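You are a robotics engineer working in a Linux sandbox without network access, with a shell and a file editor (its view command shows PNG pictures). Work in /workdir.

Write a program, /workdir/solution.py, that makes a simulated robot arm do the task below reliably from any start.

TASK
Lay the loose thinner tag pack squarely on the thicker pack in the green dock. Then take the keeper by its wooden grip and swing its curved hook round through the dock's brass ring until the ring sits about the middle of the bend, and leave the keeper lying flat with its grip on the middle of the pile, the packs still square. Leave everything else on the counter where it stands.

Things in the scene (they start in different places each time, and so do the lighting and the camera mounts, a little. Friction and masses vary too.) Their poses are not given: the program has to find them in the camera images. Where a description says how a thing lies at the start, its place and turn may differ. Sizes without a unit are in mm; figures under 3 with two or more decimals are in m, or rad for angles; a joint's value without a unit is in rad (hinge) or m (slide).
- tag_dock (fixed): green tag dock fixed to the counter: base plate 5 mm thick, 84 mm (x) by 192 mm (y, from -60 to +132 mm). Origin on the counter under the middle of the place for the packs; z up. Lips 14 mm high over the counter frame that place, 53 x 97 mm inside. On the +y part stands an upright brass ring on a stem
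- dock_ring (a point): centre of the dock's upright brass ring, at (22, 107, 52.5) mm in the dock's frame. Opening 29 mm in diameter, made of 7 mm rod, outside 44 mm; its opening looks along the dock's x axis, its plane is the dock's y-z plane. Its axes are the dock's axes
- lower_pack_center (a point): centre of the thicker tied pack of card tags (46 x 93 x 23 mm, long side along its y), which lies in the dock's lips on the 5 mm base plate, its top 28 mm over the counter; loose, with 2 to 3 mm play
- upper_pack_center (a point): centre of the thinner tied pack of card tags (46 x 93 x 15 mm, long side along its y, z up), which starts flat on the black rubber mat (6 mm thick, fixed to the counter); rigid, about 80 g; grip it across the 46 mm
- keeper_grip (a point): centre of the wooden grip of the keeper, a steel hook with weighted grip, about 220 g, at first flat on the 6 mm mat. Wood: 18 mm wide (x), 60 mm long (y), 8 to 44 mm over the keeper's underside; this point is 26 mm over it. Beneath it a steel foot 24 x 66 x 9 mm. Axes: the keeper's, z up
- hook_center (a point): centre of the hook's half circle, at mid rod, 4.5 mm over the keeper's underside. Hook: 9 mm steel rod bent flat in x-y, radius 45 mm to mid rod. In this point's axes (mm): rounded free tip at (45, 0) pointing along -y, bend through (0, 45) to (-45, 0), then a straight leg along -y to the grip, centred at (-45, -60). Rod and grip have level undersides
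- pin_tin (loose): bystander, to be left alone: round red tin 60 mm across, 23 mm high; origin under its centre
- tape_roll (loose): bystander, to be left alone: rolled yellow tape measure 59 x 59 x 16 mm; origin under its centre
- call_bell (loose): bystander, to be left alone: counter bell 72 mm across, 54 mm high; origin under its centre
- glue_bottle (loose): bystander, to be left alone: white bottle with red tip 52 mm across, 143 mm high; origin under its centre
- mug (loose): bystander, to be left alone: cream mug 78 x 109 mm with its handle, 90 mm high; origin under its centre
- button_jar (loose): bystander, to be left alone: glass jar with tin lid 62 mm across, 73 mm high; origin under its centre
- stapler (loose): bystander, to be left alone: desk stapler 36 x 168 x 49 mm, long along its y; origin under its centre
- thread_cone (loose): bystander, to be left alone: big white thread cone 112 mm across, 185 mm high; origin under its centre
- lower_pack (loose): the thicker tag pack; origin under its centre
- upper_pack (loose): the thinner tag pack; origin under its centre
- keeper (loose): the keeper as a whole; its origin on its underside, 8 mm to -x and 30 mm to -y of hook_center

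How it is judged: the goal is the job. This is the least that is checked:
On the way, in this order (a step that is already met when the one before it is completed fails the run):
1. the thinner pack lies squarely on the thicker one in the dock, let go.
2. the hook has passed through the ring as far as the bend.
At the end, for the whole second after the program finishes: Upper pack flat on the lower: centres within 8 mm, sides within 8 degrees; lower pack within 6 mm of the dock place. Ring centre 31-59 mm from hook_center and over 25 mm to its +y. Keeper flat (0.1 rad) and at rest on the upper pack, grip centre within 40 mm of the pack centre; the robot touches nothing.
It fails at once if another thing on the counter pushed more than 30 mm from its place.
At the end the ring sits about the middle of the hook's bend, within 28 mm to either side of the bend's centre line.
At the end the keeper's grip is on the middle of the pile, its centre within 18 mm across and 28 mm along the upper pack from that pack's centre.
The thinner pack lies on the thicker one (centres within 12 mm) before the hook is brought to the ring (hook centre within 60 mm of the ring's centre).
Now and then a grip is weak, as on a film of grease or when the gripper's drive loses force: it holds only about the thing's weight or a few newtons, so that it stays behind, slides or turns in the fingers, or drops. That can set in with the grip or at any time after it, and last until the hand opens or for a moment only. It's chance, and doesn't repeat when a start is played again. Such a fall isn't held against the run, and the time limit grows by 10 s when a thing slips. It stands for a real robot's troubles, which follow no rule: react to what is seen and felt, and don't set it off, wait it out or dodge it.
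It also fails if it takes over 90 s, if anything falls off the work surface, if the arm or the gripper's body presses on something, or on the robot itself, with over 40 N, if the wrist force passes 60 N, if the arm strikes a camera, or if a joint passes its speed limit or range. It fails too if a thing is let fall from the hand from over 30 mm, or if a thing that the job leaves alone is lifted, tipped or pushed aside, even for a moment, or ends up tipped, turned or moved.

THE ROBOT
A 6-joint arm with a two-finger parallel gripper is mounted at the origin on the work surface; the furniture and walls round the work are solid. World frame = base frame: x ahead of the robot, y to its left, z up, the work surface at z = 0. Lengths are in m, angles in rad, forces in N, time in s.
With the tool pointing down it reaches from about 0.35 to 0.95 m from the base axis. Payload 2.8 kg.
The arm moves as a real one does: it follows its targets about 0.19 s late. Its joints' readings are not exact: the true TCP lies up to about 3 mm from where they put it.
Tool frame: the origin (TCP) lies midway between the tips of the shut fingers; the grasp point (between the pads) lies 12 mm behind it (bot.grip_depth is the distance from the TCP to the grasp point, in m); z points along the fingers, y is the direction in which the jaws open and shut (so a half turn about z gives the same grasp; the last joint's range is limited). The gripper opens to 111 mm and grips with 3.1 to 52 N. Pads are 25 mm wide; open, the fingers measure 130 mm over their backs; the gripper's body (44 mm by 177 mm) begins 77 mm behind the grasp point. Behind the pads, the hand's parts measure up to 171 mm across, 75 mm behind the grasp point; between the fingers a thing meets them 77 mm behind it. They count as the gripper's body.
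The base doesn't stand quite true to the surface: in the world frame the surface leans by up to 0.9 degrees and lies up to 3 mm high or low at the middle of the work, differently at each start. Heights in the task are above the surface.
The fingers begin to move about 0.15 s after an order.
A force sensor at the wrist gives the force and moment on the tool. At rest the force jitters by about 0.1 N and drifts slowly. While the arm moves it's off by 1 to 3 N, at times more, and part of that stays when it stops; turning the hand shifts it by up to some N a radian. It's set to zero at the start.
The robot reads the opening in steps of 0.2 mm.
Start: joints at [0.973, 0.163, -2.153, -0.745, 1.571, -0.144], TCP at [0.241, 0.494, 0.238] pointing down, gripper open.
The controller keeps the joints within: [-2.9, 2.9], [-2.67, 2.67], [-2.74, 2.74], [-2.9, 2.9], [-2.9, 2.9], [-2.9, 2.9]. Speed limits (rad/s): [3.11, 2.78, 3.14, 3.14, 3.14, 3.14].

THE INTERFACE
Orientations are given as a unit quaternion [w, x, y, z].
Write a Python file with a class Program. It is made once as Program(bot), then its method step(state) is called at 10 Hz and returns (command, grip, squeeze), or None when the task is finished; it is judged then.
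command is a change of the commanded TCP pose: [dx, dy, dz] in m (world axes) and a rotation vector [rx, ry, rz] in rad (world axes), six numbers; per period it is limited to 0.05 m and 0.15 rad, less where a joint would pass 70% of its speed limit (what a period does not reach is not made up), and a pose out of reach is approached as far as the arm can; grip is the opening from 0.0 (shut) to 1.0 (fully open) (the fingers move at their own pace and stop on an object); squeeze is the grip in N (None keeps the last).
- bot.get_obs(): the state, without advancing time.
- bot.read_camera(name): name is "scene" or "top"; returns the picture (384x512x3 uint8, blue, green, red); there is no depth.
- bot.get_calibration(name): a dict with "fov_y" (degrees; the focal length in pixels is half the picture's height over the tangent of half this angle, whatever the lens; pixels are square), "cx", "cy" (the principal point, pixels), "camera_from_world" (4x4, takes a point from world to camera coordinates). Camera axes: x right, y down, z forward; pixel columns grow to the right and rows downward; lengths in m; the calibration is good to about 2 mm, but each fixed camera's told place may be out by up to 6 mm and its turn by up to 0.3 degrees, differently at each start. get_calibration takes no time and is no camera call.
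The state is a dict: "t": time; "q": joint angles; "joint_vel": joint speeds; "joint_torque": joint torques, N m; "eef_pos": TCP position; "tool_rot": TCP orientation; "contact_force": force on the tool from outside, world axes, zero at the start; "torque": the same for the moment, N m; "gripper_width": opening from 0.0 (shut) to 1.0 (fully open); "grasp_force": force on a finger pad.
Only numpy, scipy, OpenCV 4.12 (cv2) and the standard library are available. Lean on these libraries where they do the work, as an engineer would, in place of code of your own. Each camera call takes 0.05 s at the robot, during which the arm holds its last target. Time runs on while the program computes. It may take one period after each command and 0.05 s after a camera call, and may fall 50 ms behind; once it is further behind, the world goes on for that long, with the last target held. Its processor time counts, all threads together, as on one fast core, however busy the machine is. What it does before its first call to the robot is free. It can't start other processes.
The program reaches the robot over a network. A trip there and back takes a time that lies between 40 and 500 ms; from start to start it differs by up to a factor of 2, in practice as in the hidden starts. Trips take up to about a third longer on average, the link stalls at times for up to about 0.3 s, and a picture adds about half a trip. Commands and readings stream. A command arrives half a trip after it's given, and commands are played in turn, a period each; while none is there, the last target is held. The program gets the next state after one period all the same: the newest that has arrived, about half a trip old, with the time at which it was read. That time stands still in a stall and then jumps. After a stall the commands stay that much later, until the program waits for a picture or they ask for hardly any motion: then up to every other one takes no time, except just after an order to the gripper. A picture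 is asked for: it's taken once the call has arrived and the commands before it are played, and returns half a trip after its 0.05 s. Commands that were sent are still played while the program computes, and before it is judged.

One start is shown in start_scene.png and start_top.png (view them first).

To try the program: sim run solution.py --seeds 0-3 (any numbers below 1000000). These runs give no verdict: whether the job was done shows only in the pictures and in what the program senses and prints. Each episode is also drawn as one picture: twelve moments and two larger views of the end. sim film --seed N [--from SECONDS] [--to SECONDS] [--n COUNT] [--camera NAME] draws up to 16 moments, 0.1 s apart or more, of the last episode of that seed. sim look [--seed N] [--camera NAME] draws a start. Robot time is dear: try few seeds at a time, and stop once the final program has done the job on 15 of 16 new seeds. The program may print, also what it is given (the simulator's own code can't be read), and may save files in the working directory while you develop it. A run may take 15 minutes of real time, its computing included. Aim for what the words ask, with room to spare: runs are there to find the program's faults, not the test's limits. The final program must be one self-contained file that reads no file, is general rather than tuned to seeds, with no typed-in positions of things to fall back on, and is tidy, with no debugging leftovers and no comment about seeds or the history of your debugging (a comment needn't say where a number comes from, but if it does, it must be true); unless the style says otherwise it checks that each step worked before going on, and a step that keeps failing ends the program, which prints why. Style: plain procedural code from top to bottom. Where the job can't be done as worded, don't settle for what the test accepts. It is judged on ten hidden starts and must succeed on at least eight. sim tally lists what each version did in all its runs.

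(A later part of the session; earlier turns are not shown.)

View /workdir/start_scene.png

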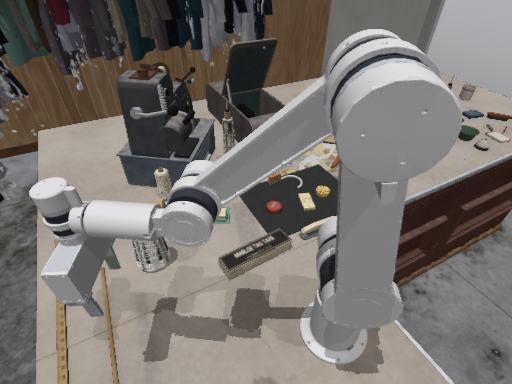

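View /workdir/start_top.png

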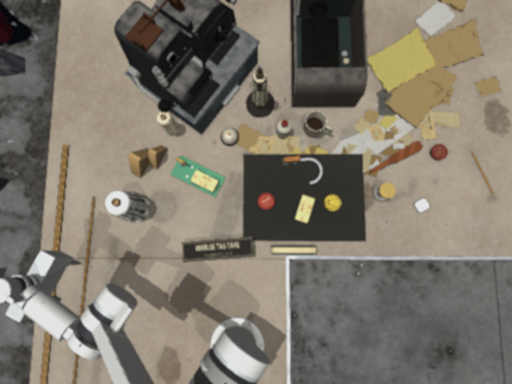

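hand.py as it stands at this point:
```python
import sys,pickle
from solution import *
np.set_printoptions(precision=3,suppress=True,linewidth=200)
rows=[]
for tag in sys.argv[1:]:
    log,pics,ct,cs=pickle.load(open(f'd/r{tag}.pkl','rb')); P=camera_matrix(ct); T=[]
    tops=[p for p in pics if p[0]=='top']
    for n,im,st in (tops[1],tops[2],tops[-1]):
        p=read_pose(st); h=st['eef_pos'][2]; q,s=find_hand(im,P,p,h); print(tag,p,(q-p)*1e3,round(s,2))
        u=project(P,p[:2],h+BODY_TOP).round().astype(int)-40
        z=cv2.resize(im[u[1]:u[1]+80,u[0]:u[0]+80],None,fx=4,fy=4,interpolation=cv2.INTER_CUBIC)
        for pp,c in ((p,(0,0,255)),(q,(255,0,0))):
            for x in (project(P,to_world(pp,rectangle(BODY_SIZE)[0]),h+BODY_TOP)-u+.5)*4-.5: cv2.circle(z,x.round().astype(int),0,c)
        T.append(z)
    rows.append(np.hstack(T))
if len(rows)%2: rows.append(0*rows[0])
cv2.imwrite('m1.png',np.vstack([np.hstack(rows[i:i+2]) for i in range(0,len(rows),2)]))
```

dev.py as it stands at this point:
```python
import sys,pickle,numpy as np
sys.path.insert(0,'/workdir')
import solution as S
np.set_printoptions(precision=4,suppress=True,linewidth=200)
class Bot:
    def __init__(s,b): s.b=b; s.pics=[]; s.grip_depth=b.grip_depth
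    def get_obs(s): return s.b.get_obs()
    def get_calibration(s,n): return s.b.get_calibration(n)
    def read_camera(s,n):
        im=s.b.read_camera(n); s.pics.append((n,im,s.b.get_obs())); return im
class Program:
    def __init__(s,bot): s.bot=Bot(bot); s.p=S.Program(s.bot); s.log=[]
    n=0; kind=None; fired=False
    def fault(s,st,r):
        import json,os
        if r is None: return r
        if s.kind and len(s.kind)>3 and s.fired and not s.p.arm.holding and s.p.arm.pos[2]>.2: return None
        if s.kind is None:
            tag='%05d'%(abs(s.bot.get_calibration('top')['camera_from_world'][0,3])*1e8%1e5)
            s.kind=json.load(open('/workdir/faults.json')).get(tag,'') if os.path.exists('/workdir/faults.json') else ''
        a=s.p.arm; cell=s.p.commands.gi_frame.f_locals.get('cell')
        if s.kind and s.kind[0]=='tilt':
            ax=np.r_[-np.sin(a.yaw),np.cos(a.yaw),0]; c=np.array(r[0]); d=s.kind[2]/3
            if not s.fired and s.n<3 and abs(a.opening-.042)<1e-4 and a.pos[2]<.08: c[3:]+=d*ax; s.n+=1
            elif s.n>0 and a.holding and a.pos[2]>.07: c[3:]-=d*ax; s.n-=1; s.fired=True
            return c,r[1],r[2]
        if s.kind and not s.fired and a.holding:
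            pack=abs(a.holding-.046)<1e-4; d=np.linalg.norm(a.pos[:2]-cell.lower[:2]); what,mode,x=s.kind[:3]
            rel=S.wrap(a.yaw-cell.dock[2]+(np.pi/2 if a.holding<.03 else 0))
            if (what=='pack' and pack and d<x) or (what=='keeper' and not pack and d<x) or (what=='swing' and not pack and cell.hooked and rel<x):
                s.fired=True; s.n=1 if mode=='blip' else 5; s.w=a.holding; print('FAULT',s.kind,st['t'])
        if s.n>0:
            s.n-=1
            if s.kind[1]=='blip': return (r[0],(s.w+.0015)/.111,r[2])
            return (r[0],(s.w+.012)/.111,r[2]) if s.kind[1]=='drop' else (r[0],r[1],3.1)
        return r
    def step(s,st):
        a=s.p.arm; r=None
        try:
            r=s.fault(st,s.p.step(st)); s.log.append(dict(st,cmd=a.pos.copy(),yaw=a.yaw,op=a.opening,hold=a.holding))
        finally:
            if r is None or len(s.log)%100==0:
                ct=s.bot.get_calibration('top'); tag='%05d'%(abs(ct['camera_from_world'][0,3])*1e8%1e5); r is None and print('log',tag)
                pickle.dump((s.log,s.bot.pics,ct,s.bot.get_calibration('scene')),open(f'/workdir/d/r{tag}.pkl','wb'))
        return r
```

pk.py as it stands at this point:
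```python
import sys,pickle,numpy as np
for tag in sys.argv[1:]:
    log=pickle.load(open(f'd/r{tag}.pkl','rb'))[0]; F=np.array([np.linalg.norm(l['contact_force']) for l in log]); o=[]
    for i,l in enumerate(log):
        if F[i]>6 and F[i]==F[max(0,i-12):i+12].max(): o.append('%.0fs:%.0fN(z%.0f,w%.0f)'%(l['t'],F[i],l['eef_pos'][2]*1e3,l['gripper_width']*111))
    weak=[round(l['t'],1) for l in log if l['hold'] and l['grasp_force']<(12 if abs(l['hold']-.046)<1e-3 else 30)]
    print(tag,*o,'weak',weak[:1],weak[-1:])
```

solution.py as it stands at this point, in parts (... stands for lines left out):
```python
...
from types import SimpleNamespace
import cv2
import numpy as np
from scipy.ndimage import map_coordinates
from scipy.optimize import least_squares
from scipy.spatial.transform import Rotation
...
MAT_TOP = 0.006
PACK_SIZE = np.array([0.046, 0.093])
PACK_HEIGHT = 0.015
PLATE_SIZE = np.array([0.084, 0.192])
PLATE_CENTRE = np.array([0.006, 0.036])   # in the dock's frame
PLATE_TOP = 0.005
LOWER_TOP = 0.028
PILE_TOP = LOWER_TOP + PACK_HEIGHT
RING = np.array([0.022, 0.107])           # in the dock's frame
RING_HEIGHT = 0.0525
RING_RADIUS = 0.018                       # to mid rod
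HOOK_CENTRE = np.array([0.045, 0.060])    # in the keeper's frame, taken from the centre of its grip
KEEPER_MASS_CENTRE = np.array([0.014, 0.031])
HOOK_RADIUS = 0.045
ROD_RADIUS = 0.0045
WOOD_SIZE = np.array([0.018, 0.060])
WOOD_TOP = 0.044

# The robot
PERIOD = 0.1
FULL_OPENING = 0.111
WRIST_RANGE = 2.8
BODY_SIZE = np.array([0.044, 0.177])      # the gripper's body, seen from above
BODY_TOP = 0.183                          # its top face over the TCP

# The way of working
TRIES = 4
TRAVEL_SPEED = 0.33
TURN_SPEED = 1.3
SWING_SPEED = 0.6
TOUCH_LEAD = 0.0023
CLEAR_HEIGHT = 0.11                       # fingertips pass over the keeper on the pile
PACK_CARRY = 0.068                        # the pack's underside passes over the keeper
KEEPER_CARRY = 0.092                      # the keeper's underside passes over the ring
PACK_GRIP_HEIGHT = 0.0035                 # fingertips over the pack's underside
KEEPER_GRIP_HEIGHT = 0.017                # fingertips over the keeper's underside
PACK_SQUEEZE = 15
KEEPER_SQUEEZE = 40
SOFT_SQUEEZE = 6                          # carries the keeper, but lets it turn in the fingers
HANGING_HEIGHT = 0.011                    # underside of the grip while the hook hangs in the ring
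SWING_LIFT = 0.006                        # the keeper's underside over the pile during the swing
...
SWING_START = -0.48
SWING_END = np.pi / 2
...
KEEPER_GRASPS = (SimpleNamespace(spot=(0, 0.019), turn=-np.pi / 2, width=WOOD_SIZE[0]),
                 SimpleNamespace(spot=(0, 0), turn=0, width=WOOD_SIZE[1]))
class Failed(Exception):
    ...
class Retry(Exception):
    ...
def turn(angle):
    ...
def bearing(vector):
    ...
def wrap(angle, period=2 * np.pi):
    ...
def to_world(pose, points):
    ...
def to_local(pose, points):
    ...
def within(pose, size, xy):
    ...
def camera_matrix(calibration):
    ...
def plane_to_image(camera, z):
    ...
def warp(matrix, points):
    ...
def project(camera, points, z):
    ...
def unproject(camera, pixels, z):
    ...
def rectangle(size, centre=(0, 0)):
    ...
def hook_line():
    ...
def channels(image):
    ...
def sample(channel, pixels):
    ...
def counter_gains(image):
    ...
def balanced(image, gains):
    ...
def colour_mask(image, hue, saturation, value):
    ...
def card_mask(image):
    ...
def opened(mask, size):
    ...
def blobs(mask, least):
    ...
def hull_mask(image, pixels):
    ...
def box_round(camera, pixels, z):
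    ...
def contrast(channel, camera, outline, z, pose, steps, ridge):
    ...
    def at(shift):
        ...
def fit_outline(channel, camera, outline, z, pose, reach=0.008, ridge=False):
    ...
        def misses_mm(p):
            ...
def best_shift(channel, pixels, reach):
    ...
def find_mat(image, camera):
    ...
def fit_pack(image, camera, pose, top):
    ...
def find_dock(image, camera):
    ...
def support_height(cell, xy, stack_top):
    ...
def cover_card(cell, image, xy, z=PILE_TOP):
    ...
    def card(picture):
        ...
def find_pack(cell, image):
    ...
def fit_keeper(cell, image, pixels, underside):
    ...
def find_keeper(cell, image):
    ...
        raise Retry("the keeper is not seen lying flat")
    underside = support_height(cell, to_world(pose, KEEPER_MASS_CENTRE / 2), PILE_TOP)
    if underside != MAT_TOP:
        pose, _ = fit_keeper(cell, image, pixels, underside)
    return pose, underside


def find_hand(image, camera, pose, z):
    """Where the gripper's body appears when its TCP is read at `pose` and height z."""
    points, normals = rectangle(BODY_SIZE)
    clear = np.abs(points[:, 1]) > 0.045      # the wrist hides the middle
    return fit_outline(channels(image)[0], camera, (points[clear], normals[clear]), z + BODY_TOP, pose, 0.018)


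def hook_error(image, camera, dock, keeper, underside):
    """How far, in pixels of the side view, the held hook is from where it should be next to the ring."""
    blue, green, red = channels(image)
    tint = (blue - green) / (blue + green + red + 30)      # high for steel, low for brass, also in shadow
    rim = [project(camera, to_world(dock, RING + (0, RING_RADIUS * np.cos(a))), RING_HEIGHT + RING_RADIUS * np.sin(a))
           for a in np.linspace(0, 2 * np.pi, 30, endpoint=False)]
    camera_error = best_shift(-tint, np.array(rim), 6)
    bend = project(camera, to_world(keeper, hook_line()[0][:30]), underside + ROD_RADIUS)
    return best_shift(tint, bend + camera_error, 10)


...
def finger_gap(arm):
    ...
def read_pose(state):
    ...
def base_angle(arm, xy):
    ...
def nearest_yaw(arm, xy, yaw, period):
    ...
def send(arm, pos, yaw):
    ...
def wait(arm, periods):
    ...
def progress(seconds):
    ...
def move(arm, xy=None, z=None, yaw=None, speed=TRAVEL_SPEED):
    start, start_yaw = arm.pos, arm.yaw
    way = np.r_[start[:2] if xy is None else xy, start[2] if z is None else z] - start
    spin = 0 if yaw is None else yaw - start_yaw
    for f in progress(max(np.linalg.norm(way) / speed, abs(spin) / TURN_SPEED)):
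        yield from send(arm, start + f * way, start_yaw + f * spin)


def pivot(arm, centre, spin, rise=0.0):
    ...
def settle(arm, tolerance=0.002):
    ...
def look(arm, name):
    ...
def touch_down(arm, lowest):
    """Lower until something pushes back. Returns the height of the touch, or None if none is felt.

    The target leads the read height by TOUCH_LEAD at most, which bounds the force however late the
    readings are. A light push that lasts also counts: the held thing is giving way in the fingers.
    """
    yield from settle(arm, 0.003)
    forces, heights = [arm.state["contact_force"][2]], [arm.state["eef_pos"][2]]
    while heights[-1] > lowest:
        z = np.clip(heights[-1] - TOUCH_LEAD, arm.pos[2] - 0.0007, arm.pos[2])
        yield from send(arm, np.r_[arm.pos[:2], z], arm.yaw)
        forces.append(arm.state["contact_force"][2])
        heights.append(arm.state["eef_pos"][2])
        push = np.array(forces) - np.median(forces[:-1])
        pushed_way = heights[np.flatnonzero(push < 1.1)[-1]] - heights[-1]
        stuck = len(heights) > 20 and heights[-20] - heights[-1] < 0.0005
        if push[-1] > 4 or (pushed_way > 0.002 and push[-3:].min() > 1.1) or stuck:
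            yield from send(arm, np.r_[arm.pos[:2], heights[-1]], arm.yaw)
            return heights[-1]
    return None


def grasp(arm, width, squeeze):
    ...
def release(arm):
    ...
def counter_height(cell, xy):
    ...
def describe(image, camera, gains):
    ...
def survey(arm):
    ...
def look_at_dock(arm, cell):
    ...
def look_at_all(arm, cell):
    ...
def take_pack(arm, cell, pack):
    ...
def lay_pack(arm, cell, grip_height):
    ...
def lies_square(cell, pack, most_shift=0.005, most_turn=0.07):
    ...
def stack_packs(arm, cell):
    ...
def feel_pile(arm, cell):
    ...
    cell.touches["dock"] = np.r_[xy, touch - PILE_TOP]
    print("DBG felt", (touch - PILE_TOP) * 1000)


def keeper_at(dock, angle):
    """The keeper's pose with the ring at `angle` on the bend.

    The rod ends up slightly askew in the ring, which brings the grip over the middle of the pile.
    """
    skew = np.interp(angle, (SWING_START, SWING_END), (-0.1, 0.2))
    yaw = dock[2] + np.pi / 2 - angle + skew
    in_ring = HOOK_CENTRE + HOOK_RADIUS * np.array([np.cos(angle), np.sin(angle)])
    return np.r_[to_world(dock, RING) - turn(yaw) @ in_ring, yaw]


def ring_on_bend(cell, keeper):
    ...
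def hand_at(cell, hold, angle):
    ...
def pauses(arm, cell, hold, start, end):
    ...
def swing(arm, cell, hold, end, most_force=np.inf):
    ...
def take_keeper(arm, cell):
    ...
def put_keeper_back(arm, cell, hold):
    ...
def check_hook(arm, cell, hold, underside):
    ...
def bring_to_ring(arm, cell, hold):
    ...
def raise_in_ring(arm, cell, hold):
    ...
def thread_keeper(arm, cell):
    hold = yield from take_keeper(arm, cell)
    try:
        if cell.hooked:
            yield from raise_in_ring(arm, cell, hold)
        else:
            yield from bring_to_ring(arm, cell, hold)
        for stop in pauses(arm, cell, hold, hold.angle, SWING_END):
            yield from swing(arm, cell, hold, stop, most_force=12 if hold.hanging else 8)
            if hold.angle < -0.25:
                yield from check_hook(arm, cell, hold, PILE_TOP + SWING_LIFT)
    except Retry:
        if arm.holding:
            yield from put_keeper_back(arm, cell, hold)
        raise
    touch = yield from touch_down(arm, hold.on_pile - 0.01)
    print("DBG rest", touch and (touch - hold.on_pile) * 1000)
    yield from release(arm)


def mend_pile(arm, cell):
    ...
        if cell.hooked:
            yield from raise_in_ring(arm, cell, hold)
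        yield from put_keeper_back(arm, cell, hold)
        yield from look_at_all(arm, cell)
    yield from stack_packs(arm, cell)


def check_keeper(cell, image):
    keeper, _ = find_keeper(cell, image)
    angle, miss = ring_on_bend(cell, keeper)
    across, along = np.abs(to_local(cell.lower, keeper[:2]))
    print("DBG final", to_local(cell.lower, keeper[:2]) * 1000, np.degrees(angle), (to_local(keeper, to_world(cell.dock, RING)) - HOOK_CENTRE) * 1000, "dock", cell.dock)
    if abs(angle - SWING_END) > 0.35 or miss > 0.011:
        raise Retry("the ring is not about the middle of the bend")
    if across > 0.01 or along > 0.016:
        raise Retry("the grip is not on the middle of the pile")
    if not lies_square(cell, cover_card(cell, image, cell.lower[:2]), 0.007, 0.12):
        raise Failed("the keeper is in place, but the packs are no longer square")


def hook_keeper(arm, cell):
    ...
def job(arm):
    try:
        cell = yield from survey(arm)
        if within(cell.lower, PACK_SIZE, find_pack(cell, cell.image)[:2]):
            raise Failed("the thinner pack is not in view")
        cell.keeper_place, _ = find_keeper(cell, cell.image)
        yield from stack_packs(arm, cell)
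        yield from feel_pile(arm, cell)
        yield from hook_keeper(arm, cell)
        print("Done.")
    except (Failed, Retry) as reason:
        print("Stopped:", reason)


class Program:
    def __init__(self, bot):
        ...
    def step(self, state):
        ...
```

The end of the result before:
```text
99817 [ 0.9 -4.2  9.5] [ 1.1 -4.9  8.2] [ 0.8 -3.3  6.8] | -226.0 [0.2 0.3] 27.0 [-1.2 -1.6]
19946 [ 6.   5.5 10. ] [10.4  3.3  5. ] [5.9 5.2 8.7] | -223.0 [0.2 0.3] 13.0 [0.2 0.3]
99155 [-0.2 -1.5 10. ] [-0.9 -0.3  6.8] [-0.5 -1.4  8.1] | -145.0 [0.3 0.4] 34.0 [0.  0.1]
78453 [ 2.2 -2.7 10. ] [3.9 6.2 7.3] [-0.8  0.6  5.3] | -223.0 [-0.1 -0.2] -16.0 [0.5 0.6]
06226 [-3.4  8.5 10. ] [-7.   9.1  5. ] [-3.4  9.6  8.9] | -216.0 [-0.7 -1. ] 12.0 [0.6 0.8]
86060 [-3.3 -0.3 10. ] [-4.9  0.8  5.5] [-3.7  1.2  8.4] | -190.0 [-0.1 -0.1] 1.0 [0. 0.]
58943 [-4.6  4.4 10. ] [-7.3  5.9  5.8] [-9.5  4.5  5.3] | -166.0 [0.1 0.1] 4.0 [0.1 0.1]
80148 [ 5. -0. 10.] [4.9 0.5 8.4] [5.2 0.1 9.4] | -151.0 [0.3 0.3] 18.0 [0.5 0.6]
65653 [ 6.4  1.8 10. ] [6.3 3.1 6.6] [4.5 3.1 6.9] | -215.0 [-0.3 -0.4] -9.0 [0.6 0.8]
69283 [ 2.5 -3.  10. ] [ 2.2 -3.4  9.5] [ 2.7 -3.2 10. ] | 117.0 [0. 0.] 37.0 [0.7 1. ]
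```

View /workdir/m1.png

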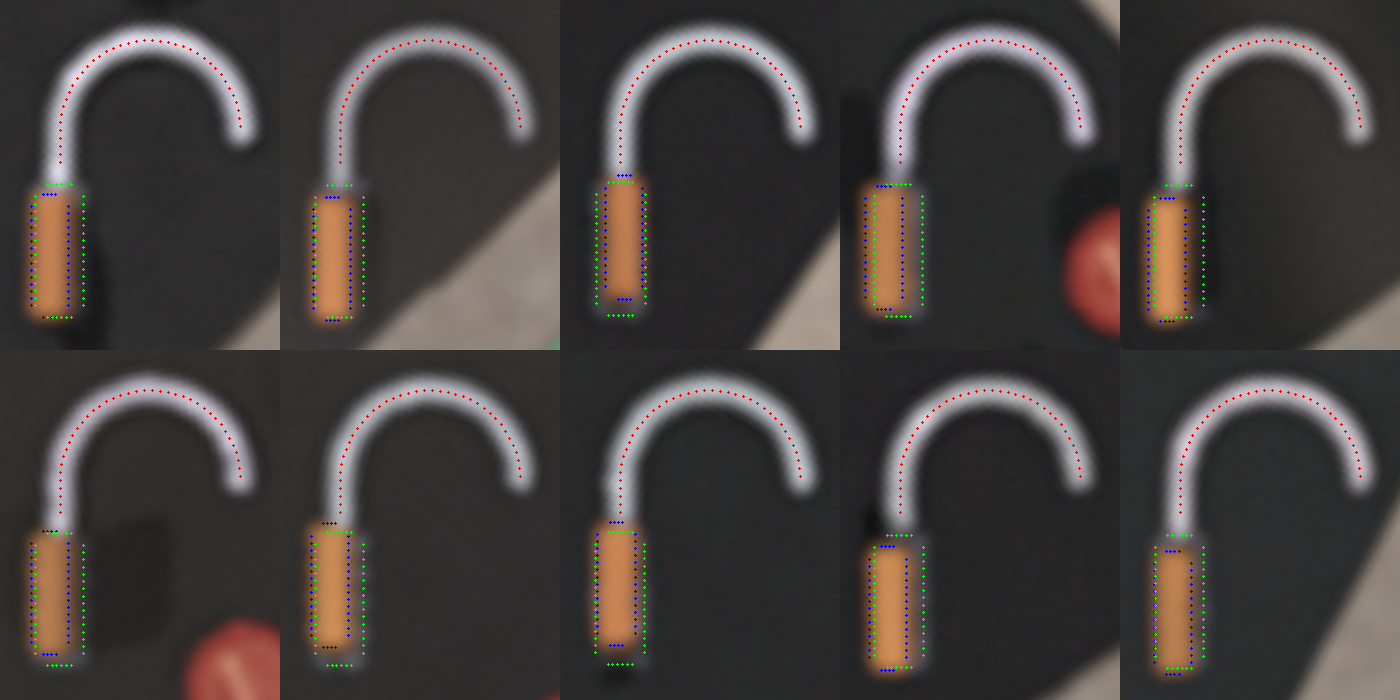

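```bash
cd /workdir; python3 - <<'E'
import re
s=open('solution.py').read()
def rep(a,b):
    global s
    assert s.count(a)==1,a
    s=s.replace(a,b)
def between(a,b,new):
    global s
    i=s.index(a); j=s.index(b); s=s[:i]+new+s[j:]
s=re.sub(r'^ *print\("DBG.*\n','',s,flags=re.M)
rep("    touch = yield from touch_down(arm, hold.on_pile - 0.01)\n","    yield from touch_down(arm, hold.on_pile - 0.01)\n")
rep("len(heights) > 20 and heights[-20]","len(heights) > 30 and heights[-30]")
rep('''    for f in progress(max(np.linalg.norm(way) / speed, abs(spin) / TURN_SPEED)):
''','''    last_joint = abs(spin) + abs(base_angle(arm, start[:2] + way[:2]) - base_angle(arm, start[:2]))
    for f in progress(max(np.linalg.norm(way) / speed, abs(spin) / TURN_SPEED, last_joint / WRIST_SPEED)):
''')
rep("WRIST_RANGE = 2.8\n","WRIST_RANGE = 2.8                         # of the last joint, kept short of its limits\nWRIST_SPEED = 1.8\n")
rep('''    The rod ends up slightly askew in the ring, which brings the grip over the middle of the pile.
    """
''','''    The rod ends up slightly askew in the ring, which brings the grip over the middle of the pile.
    The ring tends to come out a little inside the rod's centre line, so it is aimed a little outside.
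    """
''')
rep('''    in_ring = HOOK_CENTRE + HOOK_RADIUS * np.array([np.cos(angle), np.sin(angle)])
''','''    in_ring = HOOK_CENTRE + (0, 0.002) + HOOK_RADIUS * np.array([np.cos(angle), np.sin(angle)])
''')
between("def check_keeper(","def job(",'''def keeper_fault(cell, image):
    """What is wrong with the way the keeper lies, or None."""
    keeper, _ = find_keeper(cell, image)
    angle, miss = ring_on_bend(cell, keeper)
    across, along = np.abs(to_local(cell.lower, keeper[:2]))
    if abs(angle - SWING_END) > 0.35 or miss > 0.011:
        return "the ring is not about the middle of the bend"
    if across > 0.01 or along > 0.016:
        return "the grip is not on the middle of the pile"
    return None


def hook_keeper(arm, cell):
    """Returns the picture that shows the keeper in place."""
    for attempt in range(TRIES):
        try:
            if attempt:
                yield from look_at_all(arm, cell)
                if cell.hooked and not keeper_fault(cell, cell.image):
                    return cell.image
                yield from mend_pile(arm, cell)
            yield from thread_keeper(arm, cell)
            image = yield from look_at_dock(arm, cell)
            fault = keeper_fault(cell, image)
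            if fault:
                raise Retry(fault)
            return image
        except Retry as reason:
            print("Hooking the keeper:", reason)
    raise Failed("the keeper could not be hooked through the ring")


''')
rep('''        yield from hook_keeper(arm, cell)
''','''        image = yield from hook_keeper(arm, cell)
        if not lies_square(cell, cover_card(cell, image, cell.lower[:2]), 0.007, 0.12):
            raise Failed("the keeper is in place, but the packs are no longer square")
''')
open('solution.py','w').write(s)
s=open('dev.py').read()
rep("class Bot:",'''_kf,_ls,_he=S.keeper_fault,S.lies_square,S.hook_error
def kf(cell,im):
    k,_=S.find_keeper(cell,im); print('final grip',(S.to_local(cell.lower,k[:2])*1e3).round(1),'ring',((S.to_local(k,S.to_world(cell.dock,S.RING))-S.HOOK_CENTRE)*1e3).round(1)); return _kf(cell,im)
def ls(cell,p,*a):
    print('pile',(S.to_local(cell.lower,p[:2])*1e3).round(1),round(np.degrees(S.wrap(p[2]-cell.lower[2],np.pi)))); return _ls(cell,p,*a)
def he(*a):
    e=_he(*a); print('hook',e); return e
S.keeper_fault,S.lies_square,S.hook_error=kf,ls,he
class Bot:''')
open('dev.py','w').write(s)
E
cat > df.py <<'E'
import sys,pickle,cv2,numpy as np
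T=[]
for tag in sys.argv[1:]:
    tops=[p[1] for p in pickle.load(open(f'd/r{tag}.pkl','rb'))[1] if p[0]=='top']
    a,b=[x[100:260,90:410] for x in (tops[0],tops[-1])]
    T.append(np.hstack([b,np.clip(128+2*(b.astype(int)-a),0,255).astype('u1')]))
while len(T)%3: T.append(0*T[0])
cv2.imwrite('m1.png',np.vstack([np.hstack(T[i:i+3]) for i in range(0,len(T),3)]))
E
: > o.txt; for s in 49 29 35 45 47 40; do (sim run dev.py --seeds $s > o_$s.txt) ; cat o_$s.txt >> o.txt; done; grep -v "drawn\|printed\|1 run" o.txt | tr -d '\n' | sed 's/seed /\nseed /g; s/  */ /g; s/peaks ([^)]*)//g'; echo; T=$(grep "log " o.txt | awk '{print $2}'); python3 pk.py $T; python3 df.py $T; sed -n '/^# -* the job/,$p' solution.py
```

View /workdir/m1.png

```text

seed 49: ran (76.89 s, 0.53 s of it while the program computed) : {'wrist_N': 35.03, 'joint_speed': 0.56} pile [ 1.5 -0.3] 0 hook [-0.25 1.75] hook [-0.75 2.25] Hooking the keeper: the keeper has shifted in the fingers pile [ 1.5 -0.3] 0 hook [-0.25 0.25] hook [-0.75 1. ] final grip [-0.5 -1.6] ring [-2.5 43.7] pile [ 1.5 -0.3] 0 Done. log 36286
seed 29: ran (47.78 s, 0.33 s of it while the program computed) : {'wrist_N': 22.59, 'joint_speed': 0.47} pile [-1.8 -1.1] 0 hook [ 1. -0.25] hook [1. 0.5] final grip [-4.4 -5.1] ring [ 3.2 44.7] pile [-1.8 -1.1] 0 Done. log 95431
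seed 35: ran (48.96 s, 0.36 s of it while the program computed) : {'wrist_N': 26.31, 'joint_speed': 0.57} pile [0.6 1.4] 0 hook [-0.75 0.5 ] hook [-0.75 1.25] final grip [ 3.2 -1.5] ring [-0.2 42.2] pile [2. 0.8] 0 Done. log 73174
seed 45: ran (11.18 s) : {'wrist_N': 1.38, 'joint_speed': 0.31} Stopped: the hand is not recognised in the top camera log 18309
seed 47: ran (49.07 s, 0.33 s of it while the program computed) : {'wrist_N': 36.37, 'joint_speed': 0.58} pile [-2.1 0.1] 0 hook [-0.25 0.25] hook [0. 0.75] final grip [-3.7 -4.7] ring [ 2.4 43.7] pile [-1.1 -1. ] 0 Done. log 21086
seed 40: ran (50.85 s, 0.42 s of it while the program computed) : {'wrist_N': 13.51, 'joint_speed': 0.47} pile [-0.8 -2. ] 0 hook [ 0.75 -0.25] hook [0.75 0.25] final grip [ -3.8 -11.3] ring [ 1.7 47.4] pile [ 0.6 -1.4] 0 Done. log 21362
36286 10s:35N(z5,w66) 18s:12N(z34,w46) 27s:15N(z44,w10) 31s:14N(z23,w18) 38s:8N(z68,w18) 46s:14N(z23,w18) 58s:7N(z22,w18) 72s:12N(z64,w18) weak [44.3] [45.5]
95431 9s:23N(z8,w66) 17s:16N(z30,w46) 25s:18N(z38,w10) 30s:18N(z28,w18) 43s:11N(z58,w18) weak [] []
73174 10s:27N(z4,w66) 18s:11N(z33,w46) 26s:13N(z43,w10) 31s:11N(z23,w18) 45s:14N(z60,w18) weak [] []
18309 weak [] []
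21086 11s:36N(z4,w66) 18s:12N(z29,w46) 26s:16N(z38,w10) 45s:11N(z56,w18) weak [] []
21362 10s:14N(z10,w66) 19s:12N(z32,w46) 27s:13N(z41,w10) 46s:12N(z59,w18) weak [] []
# ----------------------------------------------------------------- the job

def counter_height(cell, xy):
    """Height of the slightly leaning counter at xy, estimated from the touches so far."""
    touches = np.reshape(list(cell.touches.values()), (-1, 3))
    spread = np.array([0.003, 0.008, 0.008])       # expected size of the offset and of the two slopes
    rows = np.c_[np.ones(len(touches)), touches[:, :2] - cell.middle] * spread
    plane = np.linalg.solve(rows.T @ rows + 0.0007 ** 2 * np.eye(3), rows.T @ touches[:, 2]) * spread
    return plane @ np.r_[1, xy - cell.middle]


def describe(image, camera, gains):
    """What stays put during the job."""
    mat, mat_size = find_mat(image, camera)
    dock, lower = find_dock(image, camera)
    mat_pixels = project(camera, to_world(mat, rectangle(mat_size)[0]), MAT_TOP)
    near_dock = project(camera, to_world(dock, rectangle(PLATE_SIZE + 0.2, PLATE_CENTRE)[0]), 0)
    old_card = cv2.dilate(np.uint8(card_mask(image) & ~hull_mask(image, mat_pixels)), np.ones((3, 3))) > 0
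    return SimpleNamespace(camera=camera, gains=gains, first_image=image, image=image, old_card=old_card,
                           area=hull_mask(image, np.r_[mat_pixels, near_dock]), mat=mat, mat_size=mat_size,
                           dock=dock, lower=lower, middle=mat[:2] + (dock[:2] - mat[:2]) / 3,
                           touches={}, hooked=False)


def survey(arm):
    """Picture the counter, then correct the camera's told place by looking at the robot's own hand."""
    camera = camera_matrix(arm.bot.get_calibration("top"))
    image = arm.bot.read_camera("top")
    gains = counter_gains(image)
    image = balanced(image, gains)
    cell = describe(image, camera, gains)
    for attempt in range(TRIES):
        spot = cell.middle + (0, -0.03 * attempt)
        yield from move(arm, spot, yaw=base_angle(arm, spot))
        yield from move(arm, z=CLEAR_HEIGHT)
        yield from wait(arm, 3)
        picture = yield from look(arm, "top")
        state = arm.bot.get_obs()
        hand, share = find_hand(picture, camera, read_pose(state), state["eef_pos"][2])
        if share > 0.7:
            offset = hand[:2] - state["eef_pos"][:2]
            return describe(image, np.c_[camera[:, :3], camera[:, 3] + camera[:, :2] @ offset], gains)
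    raise Failed("the hand is not recognised in the top camera")


def look_at_dock(arm, cell):
    yield from move(arm, cell.mat[:2], yaw=np.clip(arm.yaw, -2, 2))
    return balanced((yield from look(arm, "top")), cell.gains)


def look_at_all(arm, cell):
    """Let go, withdraw to where the arm hides nothing, and picture the counter afresh."""
    yield from release(arm)
    yield from move(arm, z=arm.home[2])
    yield from move(arm, arm.home[:2], yaw=arm.home_yaw)
    cell.image = balanced((yield from look(arm, "top")), cell.gains)


def take_pack(arm, cell, pack):
    """Grasp the thinner pack and return the fingertips' height over its underside."""
    xy = pack[:2]
    support = support_height(cell, xy, LOWER_TOP)
    floor = counter_height(cell, xy) + support
    on_mat = within(cell.mat, cell.mat_size - 0.03, xy)
    felt_here = on_mat and "mat" in cell.touches and np.linalg.norm(cell.touches["mat"][:2] - xy) < 0.06
    arm.opening = PACK_SIZE[0] + 0.02
    yield from move(arm, xy, yaw=nearest_yaw(arm, xy, pack[2] + np.pi / 2, np.pi))
    yield from move(arm, z=floor + 0.045)
    if support != LOWER_TOP and not felt_here:
        by_dock = within(cell.dock, PLATE_SIZE + 0.09, xy - turn(cell.dock[2]) @ PLATE_CENTRE)
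        highest = counter_height(cell, xy) + (LOWER_TOP if by_dock and not on_mat else MAT_TOP)
        yield from move(arm, z=highest + 0.008, speed=0.07)
        floor = yield from touch_down(arm, floor - 0.012)
        if floor is None:
            raise Retry("nothing was felt beside the pack")
        if on_mat:
            cell.touches["mat"] = np.r_[xy, floor - MAT_TOP]
    yield from move(arm, z=floor + PACK_GRIP_HEIGHT, speed=0.05)
    yield from settle(arm, 0.0015)
    yield from grasp(arm, PACK_SIZE[0], PACK_SQUEEZE)
    return arm.state["eef_pos"][2] - floor


def lay_pack(arm, cell, grip_height):
    xy = cell.lower[:2]
    rest = counter_height(cell, xy) + LOWER_TOP + grip_height
    yield from move(arm, z=PACK_CARRY + grip_height, speed=0.2)
    yield from move(arm, xy, yaw=nearest_yaw(arm, xy, cell.lower[2] + np.pi / 2, np.pi))
    yield from move(arm, z=rest + 0.008, speed=0.07)
    touch = yield from touch_down(arm, rest - 0.012)
    if touch is not None:
        cell.touches.setdefault("dock", np.r_[xy, touch - grip_height - LOWER_TOP])
    yield from release(arm)


def lies_square(cell, pack, most_shift=0.005, most_turn=0.07):
    shift, twist = np.linalg.norm(pack[:2] - cell.lower[:2]), abs(wrap(pack[2] - cell.lower[2], np.pi))
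    return shift < most_shift and twist < most_turn


def stack_packs(arm, cell):
    pack = find_pack(cell, cell.image)
    for _ in range(TRIES):
        try:
            grip_height = yield from take_pack(arm, cell, pack)
            yield from lay_pack(arm, cell, grip_height)
            image = yield from look_at_dock(arm, cell)
            if lies_square(cell, cover_card(cell, image, cell.lower[:2])):
                return
            raise Retry("the pack does not lie square")
        except Retry as reason:
            print("Laying the pack:", reason)
        yield from look_at_all(arm, cell)
        pack = find_pack(cell, cell.image)
        if lies_square(cell, pack):
            return
    raise Failed("the thinner pack could not be laid squarely on the thicker one")


def feel_pile(arm, cell):
    """Find the pile's height with bare fingertips: the pack may have slid in the fingers on its way."""
    xy = cell.lower[:2]
    top = counter_height(cell, xy) + PILE_TOP
    arm.opening = 0.01
    yield from move(arm, xy, yaw=nearest_yaw(arm, xy, cell.lower[2] + np.pi / 2, np.pi))
    yield from move(arm, z=top + (0.004 if "dock" in cell.touches else 0.008), speed=0.09)
    touch = yield from touch_down(arm, top - 0.015)
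    yield from move(arm, z=CLEAR_HEIGHT)
    if touch is None:
        raise Failed("the top of the pile was not felt")
    cell.touches["dock"] = np.r_[xy, touch - PILE_TOP]


def keeper_at(dock, angle):
    """The keeper's pose with the ring at `angle` on the bend.

    The rod ends up slightly askew in the ring, which brings the grip over the middle of the pile.
    The ring tends to come out a little inside the rod's centre line, so it is aimed a little outside.
    """
    skew = np.interp(angle, (SWING_START, SWING_END), (-0.1, 0.2))
    yaw = dock[2] + np.pi / 2 - angle + skew
    in_ring = HOOK_CENTRE + (0, 0.002) + HOOK_RADIUS * np.array([np.cos(angle), np.sin(angle)])
    return np.r_[to_world(dock, RING) - turn(yaw) @ in_ring, yaw]


def ring_on_bend(cell, keeper):
    """The ring's angle on the bend and its distance from the middle of the rod."""
    ring = to_local(keeper, to_world(cell.dock, RING)) - HOOK_CENTRE
    return bearing(ring), abs(np.linalg.norm(ring) - HOOK_RADIUS)


def hand_at(cell, hold, angle):
    pose = keeper_at(cell.dock, angle)
    return to_world(pose, hold.spot), pose[2] + hold.turn


def pauses(arm, cell, hold, start, end):
    """Angles to rest at: a joint that reverses lags until the arm rests, so just after each turning point."""
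    angles = np.linspace(start, end, 100)
    spots = [hand_at(cell, hold, angle)[0] for angle in angles]
    headings = np.sign(np.diff([(base_angle(arm, xy), np.hypot(*xy)) for xy in spots], axis=0))
    turning = angles[1:-1][np.any(headings[1:] != headings[:-1], axis=1)]
    stops = np.r_[start, turning] + np.sign(end - start) * 0.14
    return [*stops[(end - stops) * np.sign(end - start) > 0.1], end]


def swing(arm, cell, hold, end, most_force=np.inf):
    """Turn the held keeper about its hook's centre from hold.angle to `end`, and come to rest."""
    start, free = hold.angle, arm.state["contact_force"]
    for f in progress(abs(end - start) / SWING_SPEED):
        hold.angle = start + f * (end - start)
        cell.hooked = hold.angle > 0.1
        xy, yaw = hand_at(cell, hold, hold.angle)
        yield from send(arm, np.r_[xy, arm.pos[2]], yaw)
        if np.linalg.norm(arm.state["contact_force"] - free) > most_force:
            raise Retry("the hook met resistance")
    yield from settle(arm, 0.0015)


def take_keeper(arm, cell):
    """Grasp the keeper and return how it is held. One that hangs aslant in the ring is felt for."""
    keeper, underside = find_keeper(cell, cell.image)
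    angle, miss = ring_on_bend(cell, keeper)
    cell.hooked = cell.hooked and angle > 0 and miss < 0.016
    hanging = cell.hooked and underside != PILE_TOP
    for way in KEEPER_GRASPS:
        spot = (0, 0) if hanging else way.spot
        xy = to_world(keeper, spot)
        yaw = nearest_yaw(arm, xy, keeper[2] + way.turn, 2 * np.pi)
        if yaw is not None:
            break
    floor = counter_height(cell, xy) + (HANGING_HEIGHT if hanging else underside)
    arm.opening = way.width + 0.024
    yield from move(arm, xy, yaw=yaw)
    yield from move(arm, z=floor + 0.06)
    if hanging:
        yield from move(arm, z=floor + 0.037, speed=0.08)
        touch = yield from touch_down(arm, floor + KEEPER_GRIP_HEIGHT + 0.002)
        if touch is not None:
            yield from move(arm, z=touch + 0.004)
    else:
        yield from move(arm, z=floor + KEEPER_GRIP_HEIGHT, speed=0.08)
    yield from settle(arm)
    yield from grasp(arm, way.width, KEEPER_SQUEEZE)
    height = arm.state["eef_pos"][2] - floor
    return SimpleNamespace(spot=spot, turn=way.turn, height=height, hanging=hanging,
                           angle=angle if cell.hooked else SWING_START,
                           on_pile=counter_height(cell, cell.dock[:2]) + PILE_TOP + height)


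def put_keeper_back(arm, cell, hold):
    """Draw the hook out of the ring and lay the keeper where it first lay, letting it level in the fingers."""
    if hold.angle > SWING_START + 0.2:
        yield from swing(arm, cell, hold, SWING_START)
    xy = to_world(cell.keeper_place, hold.spot)
    base = base_angle(arm, xy)
    yaw = base + np.clip(wrap(cell.keeper_place[2] + hold.turn - base), -WRIST_RANGE, WRIST_RANGE)
    on_mat = counter_height(cell, xy) + MAT_TOP + hold.height
    yield from move(arm, z=KEEPER_CARRY + hold.height + 0.02, speed=0.15)
    yield from move(arm, xy, yaw=yaw)
    yield from move(arm, z=on_mat + 0.045, speed=0.15)
    arm.squeeze = SOFT_SQUEEZE
    yield from move(arm, z=on_mat, speed=0.05)
    yield from settle(arm, 0.005)


def check_hook(arm, cell, hold, underside):
    image = yield from look(arm, "scene")
    camera = camera_matrix(arm.bot.get_calibration("scene"))
    error = hook_error(image, camera, cell.dock, keeper_at(cell.dock, hold.angle), underside)
    if np.linalg.norm(error) > 2.2:
        raise Retry("the keeper has shifted in the fingers")


def bring_to_ring(arm, cell, hold):
    """Carry the keeper to where its tip is just short of the ring, and see that it is still held true."""
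    xy, yaw = hand_at(cell, hold, SWING_START)
    yield from move(arm, z=hold.on_pile + KEEPER_CARRY - PILE_TOP, speed=0.15)
    yield from move(arm, xy, yaw=yaw)
    yield from wait(arm, 2)
    yield from check_hook(arm, cell, hold, KEEPER_CARRY)
    yield from move(arm, z=hold.on_pile + SWING_LIFT, speed=0.07)
    yield from settle(arm)


def raise_in_ring(arm, cell, hold):
    """Bring a keeper whose hook is in the ring already back onto the path of the swing."""
    ring = to_world(cell.dock, RING)
    xy, yaw = hand_at(cell, hold, hold.angle)
    if hold.hanging:                           # let the ring guide it, and keep it clear of the pile
        arm.squeeze = SOFT_SQUEEZE
        yield from pivot(arm, ring, 0.18, rise=0.006)
    yield from move(arm, z=hold.on_pile + SWING_LIFT + (HANGING_HEIGHT if hold.hanging else 0), speed=0.04)
    yield from pivot(arm, ring, yaw - arm.yaw)
    yield from move(arm, xy, speed=0.03)
    yield from settle(arm)


def thread_keeper(arm, cell):
    hold = yield from take_keeper(arm, cell)
    try:
        if cell.hooked:
            yield from raise_in_ring(arm, cell, hold)
        else:
            yield from bring_to_ring(arm, cell, hold)
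        for stop in pauses(arm, cell, hold, hold.angle, SWING_END):
            yield from swing(arm, cell, hold, stop, most_force=12 if hold.hanging else 8)
            if hold.angle < -0.25:
                yield from check_hook(arm, cell, hold, PILE_TOP + SWING_LIFT)
    except Retry:
        if arm.holding:
            yield from put_keeper_back(arm, cell, hold)
        raise
    yield from touch_down(arm, hold.on_pile - 0.01)
    yield from release(arm)


def mend_pile(arm, cell):
    """Lay the thinner pack again if a slipping keeper has knocked it, first taking the keeper out of the way."""
    if lies_square(cell, find_pack(cell, cell.image), 0.006, 0.1):
        return
    print("The thinner pack has been knocked askew.")
    keeper, _ = find_keeper(cell, cell.image)
    if any(within(cell.lower, PACK_SIZE + 0.05, xy) for xy in to_world(keeper, np.r_[hook_line()[0], [(0, 0)]])):
        hold = yield from take_keeper(arm, cell)
        if cell.hooked:
            yield from raise_in_ring(arm, cell, hold)
        yield from put_keeper_back(arm, cell, hold)
        yield from look_at_all(arm, cell)
    yield from stack_packs(arm, cell)


def keeper_fault(cell, image):
    """What is wrong with the way the keeper lies, or None."""
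    keeper, _ = find_keeper(cell, image)
    angle, miss = ring_on_bend(cell, keeper)
    across, along = np.abs(to_local(cell.lower, keeper[:2]))
    if abs(angle - SWING_END) > 0.35 or miss > 0.011:
        return "the ring is not about the middle of the bend"
    if across > 0.01 or along > 0.016:
        return "the grip is not on the middle of the pile"
    return None


def hook_keeper(arm, cell):
    """Returns the picture that shows the keeper in place."""
    for attempt in range(TRIES):
        try:
            if attempt:
                yield from look_at_all(arm, cell)
                if cell.hooked and not keeper_fault(cell, cell.image):
                    return cell.image
                yield from mend_pile(arm, cell)
            yield from thread_keeper(arm, cell)
            image = yield from look_at_dock(arm, cell)
            fault = keeper_fault(cell, image)
            if fault:
                raise Retry(fault)
            return image
        except Retry as reason:
            print("Hooking the keeper:", reason)
    raise Failed("the keeper could not be hooked through the ring")


def job(arm):
    try:
        cell = yield from survey(arm)
        if within(cell.lower, PACK_SIZE, find_pack(cell, cell.image)[:2]):
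            raise Failed("the thinner pack is not in view")
        cell.keeper_place, _ = find_keeper(cell, cell.image)
        yield from stack_packs(arm, cell)
        yield from feel_pile(arm, cell)
        image = yield from hook_keeper(arm, cell)
        if not lies_square(cell, cover_card(cell, image, cell.lower[:2]), 0.007, 0.12):
            raise Failed("the keeper is in place, but the packs are no longer square")
        print("Done.")
    except (Failed, Retry) as reason:
        print("Stopped:", reason)


class Program:
    def __init__(self, bot):
        state = bot.get_obs()
        home = np.array(state["eef_pos"], float)
        yaw = read_pose(state)[2]
        self.arm = SimpleNamespace(bot=bot, state=state, pos=home, yaw=yaw, home=home, home_yaw=yaw,
                                   opening=FULL_OPENING, squeeze=PACK_SQUEEZE, holding=None,
                                   side_offset=(home[:2] @ turn(state["q"][0]))[1])
        self.commands = job(self.arm)

    def step(self, state):
        self.arm.state = state
        command = next(self.commands, None)
        if command is None:
            return None
        return command, self.arm.opening / FULL_OPENING, self.arm.squeeze
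```

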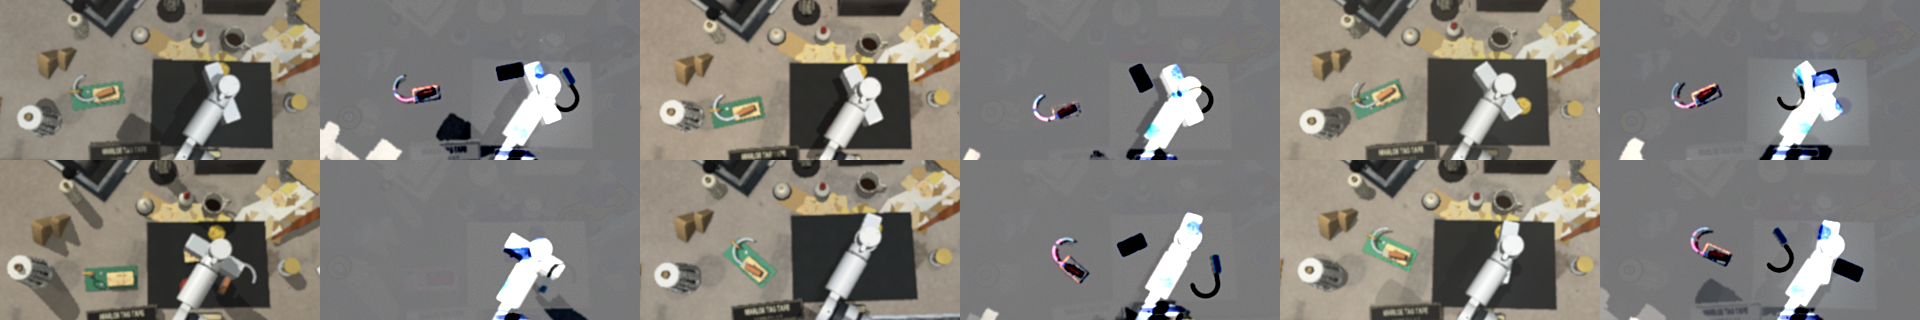

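```bash
cd /workdir; cat > hand.py <<'E'
import sys,pickle,glob
from solution import *
np.set_printoptions(precision=1,suppress=True,linewidth=200)
T=[]
items=[('18309',i) for i in (1,2,3,4)]+[(f[3:8],1) for f in sorted(glob.glob('d/r*.pkl')) if '18309' not in f]
for tag,i in items:
    log,pics,ct,cs=pickle.load(open(f'd/r{tag}.pkl','rb')); P=camera_matrix(ct)
    n,im,st=pics[i]
    p=read_pose(st); h=st['eef_pos'][2]; q,s=find_hand(im,P,p,h); print(tag,(q-p)*1e3,round(s,2),end=' | ')
    u=project(P,p[:2],h+BODY_TOP).round().astype(int)-40
    z=cv2.resize(im[u[1]:u[1]+80,u[0]:u[0]+80],None,fx=4,fy=4,interpolation=cv2.INTER_CUBIC)
    for x in (project(P,to_world(q,rectangle(BODY_SIZE)[0]),h+BODY_TOP)-u+.5)*4-.5: cv2.circle(z,x.round().astype(int),0,(0,0,255))
    T.append(z)
T=T[:24]
while len(T)%6: T.append(0*T[0])
cv2.imwrite('m1.png',np.vstack([np.hstack(T[i:i+6]) for i in range(0,len(T),6)]))
E
python3 hand.py
```

View /workdir/m1.png

```text
18309 [ 5.8 -3.4  1.3] 0.61 | 18309 [ 5.7 -3.3  3.8] 0.5 | 18309 [ 6.8 -4.4 23.5] 0.65 | 18309 [  7.1  -4.1 -14.5] 0.5 | 03160 [-2.6  7.1  1.5] 1.0 | 06226 [-3.4  8.5  7.3] 1.0 | 19946 [6.  5.5 5. ] 1.0 | 21086 [6.1 5.3 4.9] 1.0 | 21362 [-5.9 -4.2  3. ] 1.0 | 36286 [ 2.8 -0.2  2.1] 1.0 | 45570 [5.4 1.1 1.5] 1.0 | 57354 [-3.9  2.6 -3. ] 1.0 | 58943 [-4.6  4.4  1.4] 1.0 | 65653 [6.4 1.8 0.6] 1.0 | 69283 [ 2.5 -3.   5.8] 1.0 | 73174 [0.6 0.8 5.1] 1.0 | 78453 [ 2.2 -2.7  0.6] 1.0 | 80148 [ 5.  -0.   7.7] 1.0 | 86060 [-3.3 -0.3  8.6] 1.0 | 95431 [-0.5  2.6  9.2] 1.0 | 99155 [-0.2 -1.5  1.9] 1.0 | 99817 [ 0.9 -4.2  9.2] 0.95 |
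```

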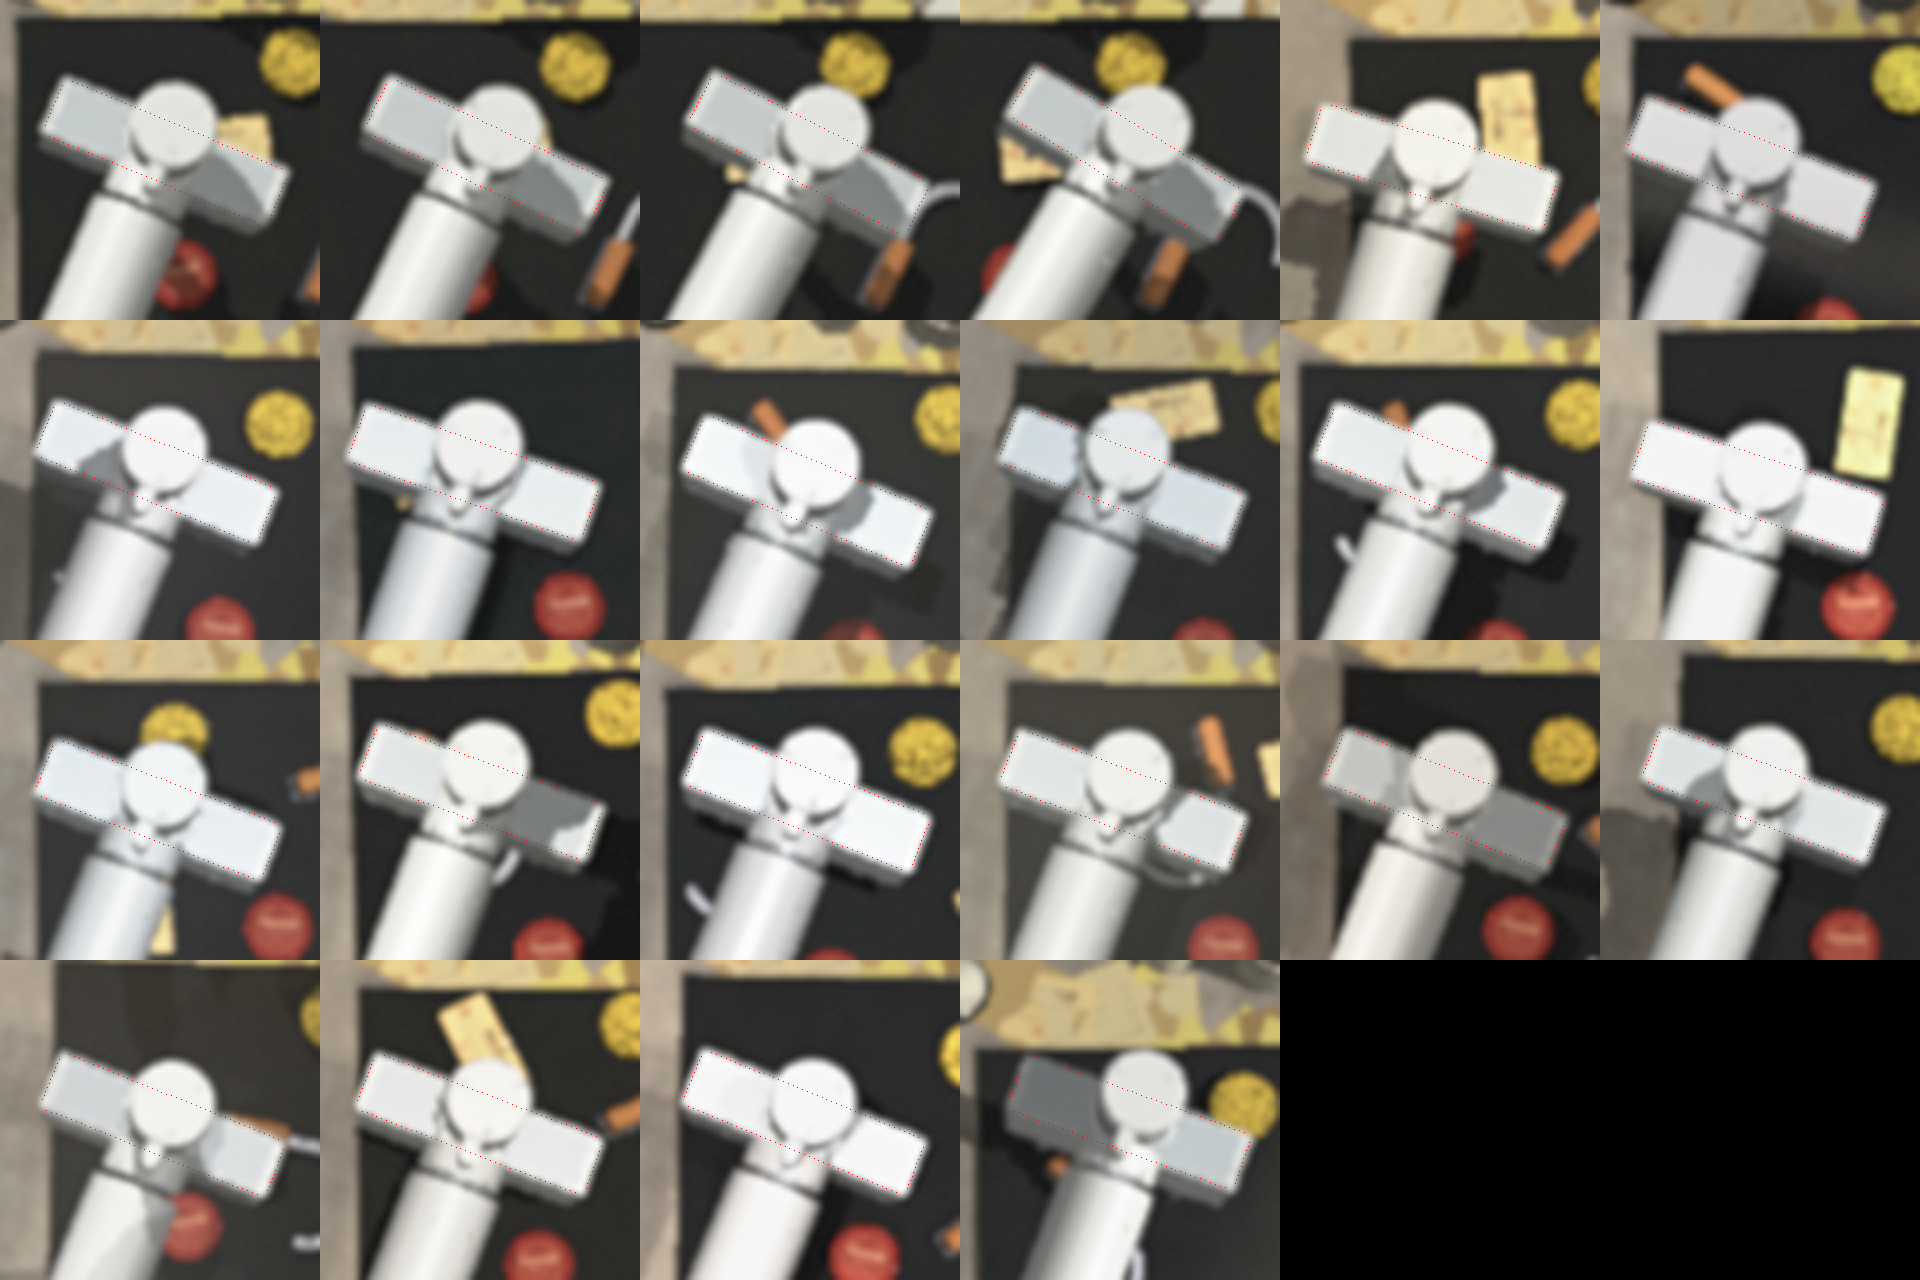

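```bash
cd /workdir; python3 - <<'E'
s=open('solution.py').read()
i=s.index("def find_hand("); j=s.index("def hook_error(")
s=s[:i]+'''def find_hand(image, camera, pose, z):
    """Where the gripper's body appears when its TCP is read at `pose`, facing away from the base, at height z."""
    blue, _, red = channels(image)
    points, normals = rectangle(BODY_SIZE)
    # The wrist hides the middle, and the near edge blends with the side face below it.
    clear = (np.abs(points[:, 1]) > 0.04) & (normals[:, 0] > -0.5)
    return fit_outline(2 * blue - red, camera, (points[clear], normals[clear]), z + BODY_TOP, pose, 0.018)


'''+s[j:]
s=s.replace("        if share > 0.7:\n            offset","        if share > 0.7:\n            offset")
open('solution.py','w').write(s)
E
python3 hand.py
```

```text
18309 [ 5. -3. -2.] 0.8 | 18309 [ 5.3 -3.1  3.7] 0.76 | 18309 [ 5.3 -3.7  5.2] 0.96 | 18309 [ 6.7 -1.4  5. ] 0.76 | 03160 [-2.6  7.2  1.9] 1.0 | 06226 [-0.8  4.   5.5] 0.76 | 19946 [5.  6.5 4.3] 0.93 | 21086 [5.1 7.3 4.9] 0.76 | 21362 [-5.6 -4.4  2.8] 1.0 | 36286 [ 2.9 -0.1  1.5] 1.0 | 45570 [ 3.6  1.1 -0.9] 0.91 | 57354 [-3.3  2.4 -0.5] 1.0 | 58943 [-4.2  4.4  2.1] 1.0 | 65653 [4.8 2.9 1.9] 0.98 | 69283 [ 1.4 -2.4  6.2] 1.0 | 73174 [0.4 0.9 3.2] 1.0 | 78453 [ 2.1 -2.6 -4.2] 1.0 | 80148 [ 5.1 -0.   9.2] 1.0 | 86060 [-3.1 -0.3  5.8] 1.0 | 95431 [-0.2  2.5 10.1] 1.0 | 99155 [-0.2 -1.4  2.2] 1.0 | 99817 [-0.5 -2.8 11.5] 0.8 |
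```

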